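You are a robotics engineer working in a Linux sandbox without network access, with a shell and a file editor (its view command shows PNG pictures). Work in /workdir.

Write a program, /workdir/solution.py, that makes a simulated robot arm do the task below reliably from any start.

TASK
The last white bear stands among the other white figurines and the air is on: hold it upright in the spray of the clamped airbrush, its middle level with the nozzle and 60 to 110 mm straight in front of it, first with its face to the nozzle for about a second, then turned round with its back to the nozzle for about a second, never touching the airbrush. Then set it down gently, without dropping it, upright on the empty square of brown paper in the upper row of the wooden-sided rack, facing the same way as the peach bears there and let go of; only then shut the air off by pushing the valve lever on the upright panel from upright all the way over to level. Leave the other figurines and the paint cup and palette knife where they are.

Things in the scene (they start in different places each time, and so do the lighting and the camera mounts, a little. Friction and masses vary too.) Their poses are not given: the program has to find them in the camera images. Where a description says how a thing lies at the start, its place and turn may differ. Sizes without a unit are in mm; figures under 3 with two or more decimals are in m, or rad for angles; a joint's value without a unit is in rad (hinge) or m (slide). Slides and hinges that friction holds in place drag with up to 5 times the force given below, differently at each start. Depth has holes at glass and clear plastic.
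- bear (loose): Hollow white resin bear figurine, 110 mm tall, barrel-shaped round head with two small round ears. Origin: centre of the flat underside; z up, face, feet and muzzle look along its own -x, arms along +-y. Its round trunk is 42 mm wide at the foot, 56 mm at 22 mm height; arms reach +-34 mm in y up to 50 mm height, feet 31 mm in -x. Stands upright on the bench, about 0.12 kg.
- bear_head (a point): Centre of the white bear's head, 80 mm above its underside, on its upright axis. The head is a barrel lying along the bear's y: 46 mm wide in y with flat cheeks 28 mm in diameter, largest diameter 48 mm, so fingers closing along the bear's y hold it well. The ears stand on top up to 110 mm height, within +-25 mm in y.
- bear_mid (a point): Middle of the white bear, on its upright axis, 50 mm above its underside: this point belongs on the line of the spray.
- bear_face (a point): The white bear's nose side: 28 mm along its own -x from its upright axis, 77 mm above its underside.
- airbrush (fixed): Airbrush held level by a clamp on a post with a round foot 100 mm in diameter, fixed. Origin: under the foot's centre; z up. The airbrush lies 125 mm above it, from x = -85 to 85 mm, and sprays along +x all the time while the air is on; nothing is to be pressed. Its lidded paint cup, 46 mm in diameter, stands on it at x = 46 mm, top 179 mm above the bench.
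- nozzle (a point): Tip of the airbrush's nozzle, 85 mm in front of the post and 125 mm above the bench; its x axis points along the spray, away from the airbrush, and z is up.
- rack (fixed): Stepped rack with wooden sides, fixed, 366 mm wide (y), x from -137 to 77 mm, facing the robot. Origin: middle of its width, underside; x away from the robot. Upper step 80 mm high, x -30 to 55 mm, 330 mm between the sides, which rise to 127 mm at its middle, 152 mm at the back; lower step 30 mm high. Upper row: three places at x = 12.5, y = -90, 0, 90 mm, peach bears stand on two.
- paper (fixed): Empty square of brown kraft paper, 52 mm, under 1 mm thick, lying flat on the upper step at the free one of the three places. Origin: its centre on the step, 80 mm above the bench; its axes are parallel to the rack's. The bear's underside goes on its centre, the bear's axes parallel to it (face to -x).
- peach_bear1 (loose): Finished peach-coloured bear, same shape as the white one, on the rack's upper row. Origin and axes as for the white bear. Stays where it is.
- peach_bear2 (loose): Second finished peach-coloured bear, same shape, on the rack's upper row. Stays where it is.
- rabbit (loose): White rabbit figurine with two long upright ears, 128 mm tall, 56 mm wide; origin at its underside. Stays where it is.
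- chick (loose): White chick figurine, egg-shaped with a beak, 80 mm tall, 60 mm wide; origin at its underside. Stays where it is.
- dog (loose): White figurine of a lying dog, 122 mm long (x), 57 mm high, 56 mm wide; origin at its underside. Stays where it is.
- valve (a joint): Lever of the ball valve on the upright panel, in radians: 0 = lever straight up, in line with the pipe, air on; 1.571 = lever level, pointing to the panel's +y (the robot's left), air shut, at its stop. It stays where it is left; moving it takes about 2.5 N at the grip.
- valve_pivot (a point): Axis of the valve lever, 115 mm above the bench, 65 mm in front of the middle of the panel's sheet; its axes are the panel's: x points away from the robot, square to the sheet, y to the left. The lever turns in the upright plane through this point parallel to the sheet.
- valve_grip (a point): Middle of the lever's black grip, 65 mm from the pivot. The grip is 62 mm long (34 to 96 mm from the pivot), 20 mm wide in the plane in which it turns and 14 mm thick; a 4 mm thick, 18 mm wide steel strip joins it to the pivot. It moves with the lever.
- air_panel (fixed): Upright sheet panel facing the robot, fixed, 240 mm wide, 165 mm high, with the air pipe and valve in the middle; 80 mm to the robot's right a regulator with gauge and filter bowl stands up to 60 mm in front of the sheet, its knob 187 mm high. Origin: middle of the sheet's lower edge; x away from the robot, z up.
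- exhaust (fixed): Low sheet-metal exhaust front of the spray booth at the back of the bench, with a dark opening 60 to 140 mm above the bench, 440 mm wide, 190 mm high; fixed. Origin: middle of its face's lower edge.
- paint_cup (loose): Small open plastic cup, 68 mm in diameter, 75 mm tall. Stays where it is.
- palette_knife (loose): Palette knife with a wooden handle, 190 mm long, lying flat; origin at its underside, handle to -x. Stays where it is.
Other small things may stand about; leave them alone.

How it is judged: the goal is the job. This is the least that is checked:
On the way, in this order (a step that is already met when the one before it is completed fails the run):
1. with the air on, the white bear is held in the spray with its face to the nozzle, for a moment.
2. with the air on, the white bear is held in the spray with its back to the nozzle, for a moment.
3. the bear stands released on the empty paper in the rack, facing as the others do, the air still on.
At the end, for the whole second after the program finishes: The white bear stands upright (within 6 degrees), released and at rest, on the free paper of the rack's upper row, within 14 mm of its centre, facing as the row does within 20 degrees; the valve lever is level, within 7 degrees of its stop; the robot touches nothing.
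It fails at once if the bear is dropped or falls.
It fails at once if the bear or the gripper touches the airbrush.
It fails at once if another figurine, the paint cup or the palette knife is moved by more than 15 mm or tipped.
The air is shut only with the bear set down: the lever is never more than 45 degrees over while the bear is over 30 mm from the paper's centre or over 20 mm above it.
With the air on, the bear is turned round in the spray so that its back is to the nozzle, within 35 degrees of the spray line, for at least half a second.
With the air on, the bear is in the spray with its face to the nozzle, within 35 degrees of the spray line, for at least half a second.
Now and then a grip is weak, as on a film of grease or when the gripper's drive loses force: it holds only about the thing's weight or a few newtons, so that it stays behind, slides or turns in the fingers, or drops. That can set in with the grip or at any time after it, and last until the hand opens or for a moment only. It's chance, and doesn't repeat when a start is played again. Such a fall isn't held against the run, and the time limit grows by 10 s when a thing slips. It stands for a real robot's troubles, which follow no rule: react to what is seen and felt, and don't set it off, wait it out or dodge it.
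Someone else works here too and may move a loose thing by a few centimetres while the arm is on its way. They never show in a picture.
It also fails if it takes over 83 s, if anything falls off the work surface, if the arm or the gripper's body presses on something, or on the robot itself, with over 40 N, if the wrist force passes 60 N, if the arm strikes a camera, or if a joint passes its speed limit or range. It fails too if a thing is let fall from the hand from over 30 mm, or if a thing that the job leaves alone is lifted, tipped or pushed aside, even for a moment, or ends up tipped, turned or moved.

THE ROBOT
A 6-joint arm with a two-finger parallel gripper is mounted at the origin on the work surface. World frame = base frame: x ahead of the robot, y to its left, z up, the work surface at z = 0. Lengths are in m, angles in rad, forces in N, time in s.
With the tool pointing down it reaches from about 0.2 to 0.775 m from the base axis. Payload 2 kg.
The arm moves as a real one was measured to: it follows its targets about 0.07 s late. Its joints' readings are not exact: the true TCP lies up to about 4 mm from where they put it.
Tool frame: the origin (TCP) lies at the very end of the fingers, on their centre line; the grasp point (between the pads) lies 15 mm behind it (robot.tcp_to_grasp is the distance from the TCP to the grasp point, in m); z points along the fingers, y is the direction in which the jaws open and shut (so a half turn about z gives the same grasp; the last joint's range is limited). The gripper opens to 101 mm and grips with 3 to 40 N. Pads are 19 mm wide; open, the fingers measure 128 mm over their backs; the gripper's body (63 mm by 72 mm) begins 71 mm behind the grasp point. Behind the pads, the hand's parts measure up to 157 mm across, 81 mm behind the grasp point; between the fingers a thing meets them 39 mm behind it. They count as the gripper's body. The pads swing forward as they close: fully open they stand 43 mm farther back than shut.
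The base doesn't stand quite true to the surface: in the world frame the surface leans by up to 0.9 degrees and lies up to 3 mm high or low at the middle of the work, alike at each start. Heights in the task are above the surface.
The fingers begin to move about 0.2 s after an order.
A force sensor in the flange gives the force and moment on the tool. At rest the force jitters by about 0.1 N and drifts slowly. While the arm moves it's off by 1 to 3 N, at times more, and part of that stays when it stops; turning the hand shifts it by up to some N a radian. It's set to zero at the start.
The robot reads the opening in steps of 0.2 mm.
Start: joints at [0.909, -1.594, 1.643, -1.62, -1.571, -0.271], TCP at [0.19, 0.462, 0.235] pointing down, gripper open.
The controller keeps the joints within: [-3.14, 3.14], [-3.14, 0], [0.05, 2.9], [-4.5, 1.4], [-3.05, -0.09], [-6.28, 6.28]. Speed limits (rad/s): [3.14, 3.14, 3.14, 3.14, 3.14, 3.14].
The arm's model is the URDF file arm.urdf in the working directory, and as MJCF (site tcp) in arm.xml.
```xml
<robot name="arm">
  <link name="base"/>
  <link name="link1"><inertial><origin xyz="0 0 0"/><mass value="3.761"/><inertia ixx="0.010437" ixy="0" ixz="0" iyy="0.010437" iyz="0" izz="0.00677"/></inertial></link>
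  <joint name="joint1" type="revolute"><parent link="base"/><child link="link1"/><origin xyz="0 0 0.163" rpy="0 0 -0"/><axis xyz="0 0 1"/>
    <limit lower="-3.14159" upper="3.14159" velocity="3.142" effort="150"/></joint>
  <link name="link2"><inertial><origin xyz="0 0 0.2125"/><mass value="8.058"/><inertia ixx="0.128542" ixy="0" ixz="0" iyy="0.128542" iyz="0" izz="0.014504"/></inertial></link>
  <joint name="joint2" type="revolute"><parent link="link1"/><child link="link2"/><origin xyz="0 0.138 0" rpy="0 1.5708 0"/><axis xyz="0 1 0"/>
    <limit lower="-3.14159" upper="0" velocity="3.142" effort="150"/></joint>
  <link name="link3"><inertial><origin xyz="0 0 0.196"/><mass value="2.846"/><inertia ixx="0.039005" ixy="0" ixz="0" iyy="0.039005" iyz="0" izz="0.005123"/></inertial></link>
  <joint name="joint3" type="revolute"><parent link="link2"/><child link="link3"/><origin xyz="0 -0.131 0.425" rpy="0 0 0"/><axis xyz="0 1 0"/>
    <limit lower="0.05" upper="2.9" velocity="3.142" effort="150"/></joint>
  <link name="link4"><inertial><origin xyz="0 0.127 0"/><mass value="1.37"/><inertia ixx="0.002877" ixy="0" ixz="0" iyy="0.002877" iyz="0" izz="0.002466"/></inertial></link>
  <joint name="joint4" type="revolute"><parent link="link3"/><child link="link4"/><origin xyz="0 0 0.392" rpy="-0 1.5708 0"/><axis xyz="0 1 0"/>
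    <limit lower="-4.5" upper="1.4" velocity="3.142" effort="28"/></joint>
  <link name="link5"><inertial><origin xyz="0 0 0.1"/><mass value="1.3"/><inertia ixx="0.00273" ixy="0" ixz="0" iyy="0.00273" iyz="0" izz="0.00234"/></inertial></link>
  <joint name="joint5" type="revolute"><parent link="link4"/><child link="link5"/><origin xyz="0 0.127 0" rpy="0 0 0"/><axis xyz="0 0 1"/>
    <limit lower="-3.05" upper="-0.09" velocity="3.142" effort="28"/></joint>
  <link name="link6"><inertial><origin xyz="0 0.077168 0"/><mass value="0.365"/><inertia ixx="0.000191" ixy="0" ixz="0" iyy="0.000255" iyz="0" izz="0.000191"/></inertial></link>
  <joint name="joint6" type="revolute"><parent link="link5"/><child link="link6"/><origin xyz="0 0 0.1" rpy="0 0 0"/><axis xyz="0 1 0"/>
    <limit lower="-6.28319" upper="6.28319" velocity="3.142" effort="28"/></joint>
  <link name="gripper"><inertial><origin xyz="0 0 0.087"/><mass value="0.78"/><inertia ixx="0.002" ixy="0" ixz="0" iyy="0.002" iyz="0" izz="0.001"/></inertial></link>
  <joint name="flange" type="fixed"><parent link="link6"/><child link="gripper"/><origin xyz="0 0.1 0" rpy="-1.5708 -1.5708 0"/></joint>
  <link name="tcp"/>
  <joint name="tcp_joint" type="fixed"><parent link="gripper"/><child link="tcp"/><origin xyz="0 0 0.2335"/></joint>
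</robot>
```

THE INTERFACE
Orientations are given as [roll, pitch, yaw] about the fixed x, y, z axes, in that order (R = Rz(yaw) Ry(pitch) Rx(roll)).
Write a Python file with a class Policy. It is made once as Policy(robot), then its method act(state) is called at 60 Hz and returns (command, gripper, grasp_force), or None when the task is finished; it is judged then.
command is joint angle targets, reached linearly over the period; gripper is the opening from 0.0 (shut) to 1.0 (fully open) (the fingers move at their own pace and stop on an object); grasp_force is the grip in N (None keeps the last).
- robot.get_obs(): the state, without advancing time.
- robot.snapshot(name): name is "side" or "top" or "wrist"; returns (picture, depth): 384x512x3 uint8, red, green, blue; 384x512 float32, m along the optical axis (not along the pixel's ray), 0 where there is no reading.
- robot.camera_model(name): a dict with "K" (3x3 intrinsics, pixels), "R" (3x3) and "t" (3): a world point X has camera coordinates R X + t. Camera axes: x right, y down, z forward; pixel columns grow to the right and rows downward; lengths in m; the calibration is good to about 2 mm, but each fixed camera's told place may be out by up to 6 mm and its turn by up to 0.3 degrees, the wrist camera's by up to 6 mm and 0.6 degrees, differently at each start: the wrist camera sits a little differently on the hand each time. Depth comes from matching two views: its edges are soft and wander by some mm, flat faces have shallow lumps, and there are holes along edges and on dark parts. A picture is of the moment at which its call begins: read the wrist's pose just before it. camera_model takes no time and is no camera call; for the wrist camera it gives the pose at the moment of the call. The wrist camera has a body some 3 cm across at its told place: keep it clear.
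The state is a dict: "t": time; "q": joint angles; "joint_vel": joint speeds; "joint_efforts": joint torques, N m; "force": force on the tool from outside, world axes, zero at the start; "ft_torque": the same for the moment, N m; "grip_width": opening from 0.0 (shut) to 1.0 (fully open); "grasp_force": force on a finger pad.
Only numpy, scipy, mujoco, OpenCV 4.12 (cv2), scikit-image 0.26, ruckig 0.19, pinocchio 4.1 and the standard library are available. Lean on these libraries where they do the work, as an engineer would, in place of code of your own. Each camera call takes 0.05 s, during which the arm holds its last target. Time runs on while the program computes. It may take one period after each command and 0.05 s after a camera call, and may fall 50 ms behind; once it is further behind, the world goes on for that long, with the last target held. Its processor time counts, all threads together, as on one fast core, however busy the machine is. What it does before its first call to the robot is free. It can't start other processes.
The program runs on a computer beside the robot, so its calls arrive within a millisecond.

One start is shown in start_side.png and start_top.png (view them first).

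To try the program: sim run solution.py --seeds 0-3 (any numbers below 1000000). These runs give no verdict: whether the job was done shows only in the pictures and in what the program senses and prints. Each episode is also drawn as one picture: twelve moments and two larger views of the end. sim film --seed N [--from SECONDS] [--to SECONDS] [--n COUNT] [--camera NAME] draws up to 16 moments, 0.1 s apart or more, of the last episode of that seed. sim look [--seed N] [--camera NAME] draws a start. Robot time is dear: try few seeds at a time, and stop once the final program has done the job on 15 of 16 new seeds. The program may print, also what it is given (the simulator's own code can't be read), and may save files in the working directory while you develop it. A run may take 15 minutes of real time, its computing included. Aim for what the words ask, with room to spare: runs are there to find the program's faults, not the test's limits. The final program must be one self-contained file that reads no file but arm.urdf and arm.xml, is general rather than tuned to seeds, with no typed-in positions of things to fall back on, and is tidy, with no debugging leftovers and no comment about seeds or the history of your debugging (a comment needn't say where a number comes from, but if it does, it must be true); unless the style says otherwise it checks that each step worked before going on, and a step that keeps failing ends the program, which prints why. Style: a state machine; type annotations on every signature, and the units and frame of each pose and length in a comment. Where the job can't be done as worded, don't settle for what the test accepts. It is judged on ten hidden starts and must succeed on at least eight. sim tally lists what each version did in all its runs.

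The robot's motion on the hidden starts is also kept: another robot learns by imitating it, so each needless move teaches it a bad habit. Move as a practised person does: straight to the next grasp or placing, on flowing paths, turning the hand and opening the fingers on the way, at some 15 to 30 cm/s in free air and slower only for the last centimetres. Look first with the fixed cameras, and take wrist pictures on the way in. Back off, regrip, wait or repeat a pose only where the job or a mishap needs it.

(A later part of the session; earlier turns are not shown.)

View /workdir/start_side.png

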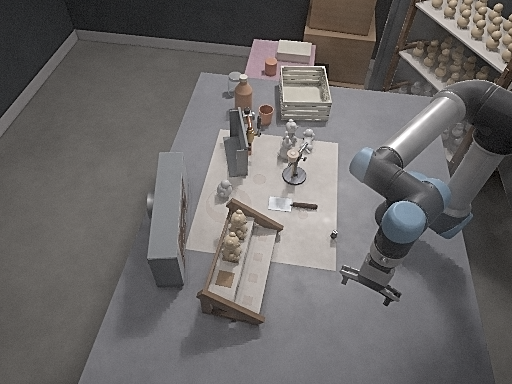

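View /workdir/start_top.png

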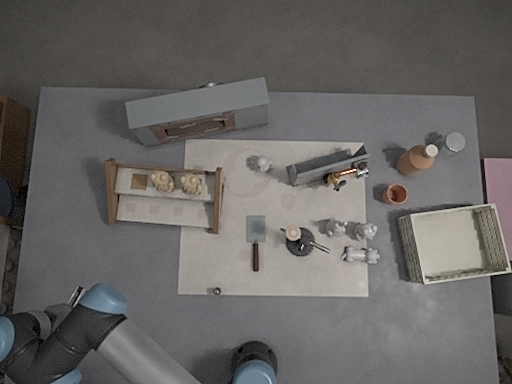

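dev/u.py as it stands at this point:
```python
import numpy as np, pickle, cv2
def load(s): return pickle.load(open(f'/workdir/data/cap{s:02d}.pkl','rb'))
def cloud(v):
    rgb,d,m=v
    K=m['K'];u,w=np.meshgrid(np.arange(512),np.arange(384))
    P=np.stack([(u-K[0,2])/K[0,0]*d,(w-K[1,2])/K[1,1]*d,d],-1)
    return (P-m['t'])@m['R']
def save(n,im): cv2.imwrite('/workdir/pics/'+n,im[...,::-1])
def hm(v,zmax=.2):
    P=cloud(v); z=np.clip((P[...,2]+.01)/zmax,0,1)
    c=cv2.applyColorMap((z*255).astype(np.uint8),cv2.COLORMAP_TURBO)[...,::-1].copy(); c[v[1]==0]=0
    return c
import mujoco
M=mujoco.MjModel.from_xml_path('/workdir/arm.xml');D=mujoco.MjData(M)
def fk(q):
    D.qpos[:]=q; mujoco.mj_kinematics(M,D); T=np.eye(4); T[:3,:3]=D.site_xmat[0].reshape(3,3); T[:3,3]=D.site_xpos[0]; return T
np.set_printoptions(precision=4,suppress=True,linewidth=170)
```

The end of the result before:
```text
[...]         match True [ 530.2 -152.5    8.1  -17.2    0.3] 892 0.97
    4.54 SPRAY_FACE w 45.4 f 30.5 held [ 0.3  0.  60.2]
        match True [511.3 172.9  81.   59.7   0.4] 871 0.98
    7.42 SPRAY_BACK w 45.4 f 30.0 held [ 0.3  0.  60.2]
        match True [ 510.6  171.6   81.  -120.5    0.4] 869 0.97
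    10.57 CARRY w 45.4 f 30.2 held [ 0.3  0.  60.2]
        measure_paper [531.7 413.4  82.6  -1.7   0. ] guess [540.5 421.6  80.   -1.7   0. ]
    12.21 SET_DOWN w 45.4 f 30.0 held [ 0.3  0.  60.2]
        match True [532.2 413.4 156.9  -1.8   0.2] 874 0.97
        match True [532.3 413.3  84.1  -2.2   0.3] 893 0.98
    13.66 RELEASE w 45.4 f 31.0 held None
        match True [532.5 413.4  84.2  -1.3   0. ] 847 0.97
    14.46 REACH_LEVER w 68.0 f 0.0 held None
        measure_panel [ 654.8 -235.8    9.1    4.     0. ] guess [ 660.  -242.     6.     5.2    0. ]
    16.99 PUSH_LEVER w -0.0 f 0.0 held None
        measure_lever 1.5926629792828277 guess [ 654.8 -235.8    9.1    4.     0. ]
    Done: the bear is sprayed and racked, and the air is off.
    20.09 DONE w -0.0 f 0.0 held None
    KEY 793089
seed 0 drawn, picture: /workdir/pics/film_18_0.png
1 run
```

View /workdir/pics/film_18_0.png

```bash
cd /workdir/dev; cat > plot.py <<'E'
from u import *
import sys
s=int(sys.argv[1]);L,V,H=pickle.load(open(f'../data/run{s}.pkl','rb'))
t=np.array([l[0]['t'] for l in L]);P=np.array([l[2][:3,3] for l in L]);F=np.array([l[0]['force'] for l in L])
sp=np.r_[0,np.linalg.norm(np.diff(P,axis=0),axis=1)/np.diff(t)]
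rows=[('speed',[sp],0,.4),('z',[P[:,2]],0,.35),('F',F.T,-25,25),('w,gf',[[l[0]['grip_width']*101 for l in L],[l[0]['grasp_force'] for l in L]],0,100),('q6 vel',[[l[0]['joint_vel'][5] for l in L]],-3,3)]
W=2048;im=np.full((180*5,W,3),255,np.uint8)
for k in range(int(t[-1])+1): x=int(k/t[-1]*W);cv2.line(im,(x,0),(x,900),(220,220,220));cv2.putText(im,str(k),(x,895),0,.4,(0,0,0))
for i,(n,ys,a,b) in enumerate(rows):
    cv2.putText(im,f'{n} {a}..{b}',(5,i*180+15),0,.5,(0,0,0));cv2.line(im,(0,i*180),(W,i*180),(0,0,0))
    for y,c in zip(ys,[(200,0,0),(0,150,0),(0,0,220)]): cv2.polylines(im,[np.c_[t/t[-1]*W,(i+1)*180-(np.array(y)-a)/(b-a)*180].astype(np.int32)],False,c)
ims=[cv2.putText(cv2.resize(np.clip(v[2]*1.25,0,255).astype(np.uint8),(341,256)),f'{v[0]:.1f} {v[1]}',(3,15),0,.5,(255,0,0)) for v in V]
m=cv2.applyColorMap((np.clip(H/.21,0,1)*255).astype(np.uint8),cv2.COLORMAP_TURBO)[...,::-1].copy();cv2.polylines(m,[((P[:,:2]-[.1,-.75])/.004)[:,::-1].astype(np.int32)],False,(255,255,255));ims.append(cv2.resize(m[::-1,::-1][:,40:-60],(341,256)))
ims+=[ims[0]*0]*(-len(ims)%6)
g=np.vstack([np.hstack(ims[i:i+6]) for i in range(0,len(ims),6)]);save('a.png',np.vstack([im[:,:2046],g]))
if len(sys.argv)>2:
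  for a,b in zip(sys.argv[2::2],sys.argv[3::2]):
    for l in L:
        if float(a)<l[0]['t']<float(b): print(round(l[0]['t'],3),l[1],(l[2][:3,3]*1e3).round(1),round(l[3][2]*1e3,1),l[0]['force'].round(1),round(l[0]['grip_width']*101,1),round(l[0]['grasp_force'],1))
E
python plot.py 0 13.1 13.8 18.6 19.4
```

View /workdir/pics/a.png

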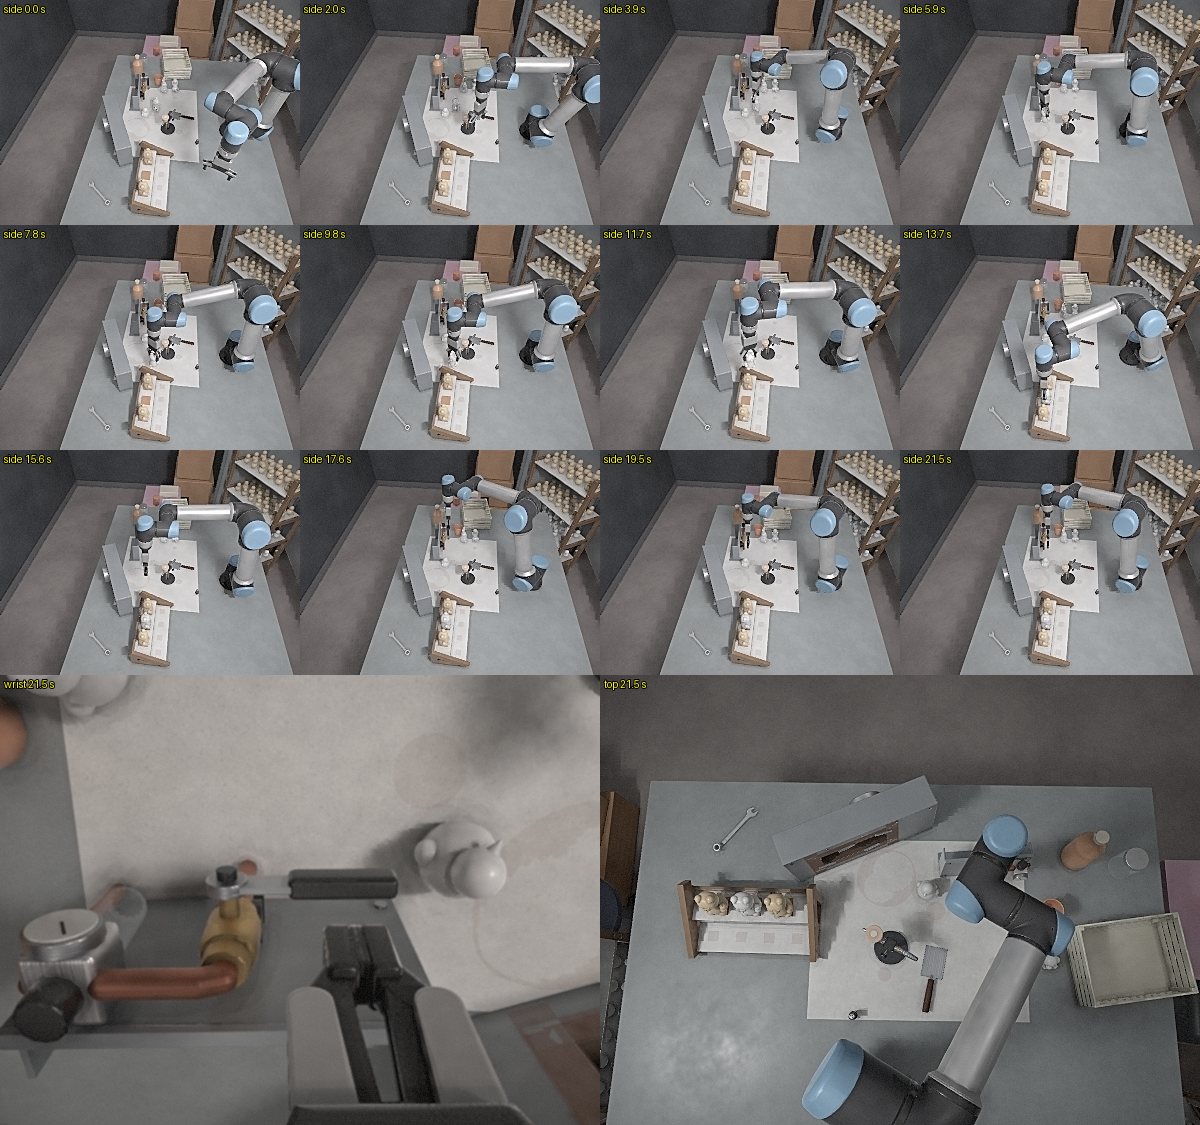

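```text
13.108 SET_DOWN [531.8 413.3 163.2] 156.0 [-7.5 -6.4 -1.5] 45.4 30.1
13.125 SET_DOWN [531.8 413.3 161.4] 154.9 [-7.8 -7.2 -0.7] 45.4 30.1
13.142 SET_DOWN [531.8 413.3 159.8] 153.8 [-7.  -7.8 -1.4] 45.4 30.1
13.158 SET_DOWN [531.8 413.3 158.4] 152.9 [-7.1 -6.5 -1.1] 45.4 30.1
13.175 SET_DOWN [531.8 413.3 157. ] 152.0 [-7.6 -6.5 -0.9] 45.4 30.1
13.192 SET_DOWN [531.8 413.2 155.7] 151.3 [-7.1 -6.7 -0.9] 45.4 30.1
13.208 SET_DOWN [531.8 413.2 154.6] 150.7 [-7.1 -7.5 -1.6] 45.4 30.1
13.225 SET_DOWN [531.8 413.3 153.5] 150.1 [-7.6 -7.5 -1.4] 45.4 30.1
13.242 SET_DOWN [531.8 413.3 152.6] 149.6 [-8.1 -7.2 -2. ] 45.4 30.1
13.258 SET_DOWN [531.8 413.3 151.8] 149.2 [-7.9 -7.2 -1.9] 45.4 30.1
13.275 SET_DOWN [531.8 413.3 151. ] 148.9 [-7.7 -7.6 -2.1] 45.4 30.1
13.292 SET_DOWN [531.8 413.3 150.4] 148.6 [-7.6 -7.5 -1.5] 45.4 30.1
13.308 SET_DOWN [531.8 413.3 149.9] 148.3 [-7.8 -7.2 -1.4] 45.4 30.1
13.325 SET_DOWN [531.8 413.3 149.5] 148.0 [-8.2 -7.4 -0.8] 45.4 30.1
13.342 SET_DOWN [531.9 413.3 149.1] 147.8 [-8.4 -6.7 -0.7] 45.4 30.1
13.358 SET_DOWN [531.9 413.3 148.7] 147.5 [-7.9 -6.8 -0.7] 45.4 30.1
13.375 SET_DOWN [531.9 413.3 148.4] 147.3 [-7.7 -6.4 -1.1] 45.4 30.1
13.392 SET_DOWN [531.8 413.3 148.1] 147.0 [-7.6 -6.8 -0.7] 45.4 30.1
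13.408 SET_DOWN [531.9 413.3 147.8] 146.8 [-8.3 -6.4 -0.8] 45.4 30.1
13.425 SET_DOWN [531.9 413.3 147.6] 146.5 [-8.2 -6.  -0.7] 45.4 30.1
13.442 SET_DOWN [531.9 413.3 147.3] 146.3 [-8.7 -5.8 -0.9] 45.4 30.1
13.458 SET_DOWN [531.9 413.3 147.1] 146.0 [-8.5 -6.1 -0.8] 45.4 30.1
13.475 SET_DOWN [531.9 413.3 146.8] 145.8 [-8.4 -6.5 -0.8] 45.4 30.1
13.492 SET_DOWN [531.9 413.3 146.6] 145.5 [-8.6 -6.2 -0.8] 45.4 30.1
13.508 SET_DOWN [531.9 413.3 146.4] 145.3 [-8.  -6.1 -0.6] 45.4 30.1
13.525 SET_DOWN [531.9 413.3 146.1] 145.0 [-8.  -6.1 -0.5] 45.4 30.1
13.542 SET_DOWN [531.9 413.3 145.9] 144.8 [-7.8 -6.  -0.9] 45.4 30.1
13.558 SET_DOWN [531.9 413.3 145.6] 144.5 [-7.8 -6.7 -0.9] 45.4 30.1
13.575 SET_DOWN [531.9 413.3 145.4] 144.3 [-7.4 -7.1 -1.1] 45.4 30.1
13.592 SET_DOWN [531.9 413.3 145.1] 144.0 [-7.1 -7.  -0.9] 45.4 30.1
13.608 SET_DOWN [531.9 413.3 144.9] 143.8 [-7.2 -6.8 -0.7] 45.4 30.1
13.625 SET_DOWN [531.9 413.3 144.6] 143.5 [-7.3 -7.6 -1.3] 45.4 30.1
13.642 SET_DOWN [531.9 413.3 144.4] 143.3 [-7.5 -7.9 -1.6] 45.4 30.1
13.658 RELEASE [531.9 413.3 144.2] 144.2 [-6.6 -8.   7.1] 45.4 31.0
13.725 RELEASE [532.2 413.3 144.1] 144.2 [-9.7 -9.   9.8] 45.4 31.3
13.742 RELEASE [532.2 413.3 144.2] 144.2 [-8.7 -8.6  7.1] 45.4 31.0
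13.758 RELEASE [532.1 413.3 144.3] 144.2 [-8.4 -8.   2.4] 45.4 30.5
13.775 RELEASE [532.  413.3 144.3] 144.2 [-7.9 -7.4  1.1] 45.4 30.3
13.792 RELEASE [532.  413.3 144.3] 144.2 [-7.9 -7.4  0.3] 45.4 30.3
18.608 PUSH_LEVER [ 585.6 -185.7  147.7] 142.3 [-13.  -13.2   4.4] -0.0 3.4
18.625 PUSH_LEVER [ 585.6 -185.3  146.5] 141.6 [-13.3 -12.5   4. ] -0.0 3.3
18.642 PUSH_LEVER [ 585.6 -184.8  145.4] 141.0 [-12.3 -13.1   5.5] -0.0 3.4
18.658 PUSH_LEVER [ 585.6 -184.5  144.5] 140.5 [-11.5 -13.1   4.7] -0.0 3.3
18.675 PUSH_LEVER [ 585.5 -184.2  143.6] 140.0 [-11.1 -12.9   5.5] -0.0 3.3
18.692 PUSH_LEVER [ 585.6 -183.9  142.8] 139.6 [-11.9 -13.3   5.4] -0.0 3.3
18.708 PUSH_LEVER [ 585.6 -183.7  142.1] 139.3 [-11.7 -13.3   5.5] -0.0 3.3
18.725 PUSH_LEVER [ 585.6 -183.6  141.5] 139.0 [-12.2 -13.2   5.1] -0.0 3.3
18.742 PUSH_LEVER [ 585.6 -183.4  141. ] 138.7 [-12.1 -13.3   5.6] -0.0 3.3
18.758 PUSH_LEVER [ 585.6 -183.3  140.5] 138.4 [-11.7 -12.8   5.8] -0.0 3.3
18.775 PUSH_LEVER [ 585.6 -183.2  140.2] 138.2 [-11.4 -12.7   5.6] -0.0 3.3
18.792 PUSH_LEVER [ 585.6 -183.1  139.8] 137.9 [-11.3 -12.6   5.9] -0.0 3.3
18.808 PUSH_LEVER [ 585.6 -183.1  139.5] 137.7 [-11.1 -12.2   6. ] -0.0 3.3
18.825 PUSH_LEVER [ 585.6 -183.   139.2] 137.4 [-11.8 -12.3   5.8] -0.0 3.3
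18.842 PUSH_LEVER [ 585.6 -183.   138.9] 137.2 [-12.  -12.5   5.7] -0.0 3.3
18.858 PUSH_LEVER [ 585.6 -182.9  138.7] 136.9 [-11.5 -12.4   6.2] -0.0 3.3
18.875 PUSH_LEVER [ 585.6 -182.9  138.4] 136.7 [-11.5 -12.8   6. ] -0.0 3.3
18.892 PUSH_LEVER [ 585.6 -182.8  138.2] 136.4 [-10.9 -12.9   6.5] -0.0 3.3
18.908 PUSH_LEVER [ 585.6 -182.8  137.9] 136.2 [-10.8 -13.    6.2] -0.0 3.3
18.925 PUSH_LEVER [ 585.6 -182.7  137.7] 135.9 [-11.1 -12.6   6.4] -0.0 3.3
18.942 PUSH_LEVER [ 585.6 -182.7  137.4] 135.7 [-11.2 -12.6   6.3] -0.0 3.3
18.958 PUSH_LEVER [ 585.6 -182.6  137.2] 135.5 [-11.2 -12.6   6.3] -0.0 3.3
18.975 PUSH_LEVER [ 585.6 -182.6  136.9] 135.2 [-12.3 -12.6   6.1] -0.0 3.3
18.992 PUSH_LEVER [ 585.6 -182.6  136.7] 135.0 [-12.  -12.4   6. ] -0.0 3.3
19.008 PUSH_LEVER [ 585.6 -182.5  136.5] 134.7 [-12.4 -12.1   6. ] -0.0 3.3
19.025 PUSH_LEVER [ 585.6 -182.5  136.2] 134.5 [-11.8 -12.2   6.3] -0.0 3.3
19.042 PUSH_LEVER [ 585.5 -182.4  135.9] 134.2 [-11.8 -12.3   6.4] -0.0 3.3
19.058 PUSH_LEVER [ 585.6 -182.4  135.7] 134.0 [-11.7 -12.2   6.5] -0.0 3.3
19.075 PUSH_LEVER [ 585.6 -182.3  135.5] 133.7 [-12.  -12.3   6.3] -0.0 3.3
19.092 PUSH_LEVER [ 585.5 -182.3  135.2] 133.5 [-11.9 -12.    6.3] -0.0 3.3
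19.108 PUSH_LEVER [ 585.5 -182.3  134.9] 133.2 [-11.9 -11.3   6.9] -0.0 3.3
19.125 PUSH_LEVER [ 585.5 -182.2  134.7] 133.0 [-12.3 -11.4   7. ] -0.0 3.3
19.142 PUSH_LEVER [ 585.5 -182.2  134.5] 132.7 [-12.5 -11.3   6.5] -0.0 3.4
19.158 PUSH_LEVER [ 585.5 -182.1  134.2] 132.5 [-12.6 -11.1   6.7] -0.0 3.4
19.175 PUSH_LEVER [ 585.5 -182.1  134. ] 132.2 [-12.9 -10.3   6.6] -0.0 3.4
19.192 PUSH_LEVER [ 585.5 -182.   133.7] 132.0 [-13.3 -10.6   6.5] -0.0 3.4
19.208 PUSH_LEVER [ 585.5 -182.   133.5] 131.7 [-12.6 -10.6   6.6] -0.0 3.4
19.225 PUSH_LEVER [ 585.5 -182.   133.2] 131.5 [-12.3 -10.6   7.1] -0.0 3.4
19.242 PUSH_LEVER [ 585.5 -182.   133. ] 131.2 [-13.2 -10.5   7. ] -0.0 3.4
19.258 PUSH_LEVER [ 585.5 -181.9  132.7] 131.0 [-12.7 -10.8   6.6] -0.0 3.4
19.275 PUSH_LEVER [ 585.5 -181.9  132.5] 130.7 [-12.7 -10.9   6.5] -0.0 3.4
19.292 PUSH_LEVER [ 585.5 -181.8  132.2] 130.5 [-13.3 -11.2   6.2] -0.0 3.4
19.308 PUSH_LEVER [ 585.5 -181.8  132. ] 130.3 [-13.1 -10.8   6.5] -0.0 3.6
19.325 PUSH_LEVER [ 585.5 -181.8  131.7] 130.0 [-13.1 -10.9   7.3] -0.0 3.9
19.342 PUSH_LEVER [ 585.5 -181.7  131.6] 129.8 [-13.7 -10.4   8. ] -0.0 4.4
19.358 PUSH_LEVER [ 585.5 -181.7  131.3] 129.5 [-14.7 -10.4   8.2] 0.0 4.8
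19.375 PUSH_LEVER [ 585.5 -181.7  131.1] 129.3 [-15.9 -10.2  15.1] 0.0 8.3
19.392 PUSH_LEVER [ 585.6 -181.7  131.1] 131.1 [-17.2  -9.3  17.8] 0.0 9.1
```

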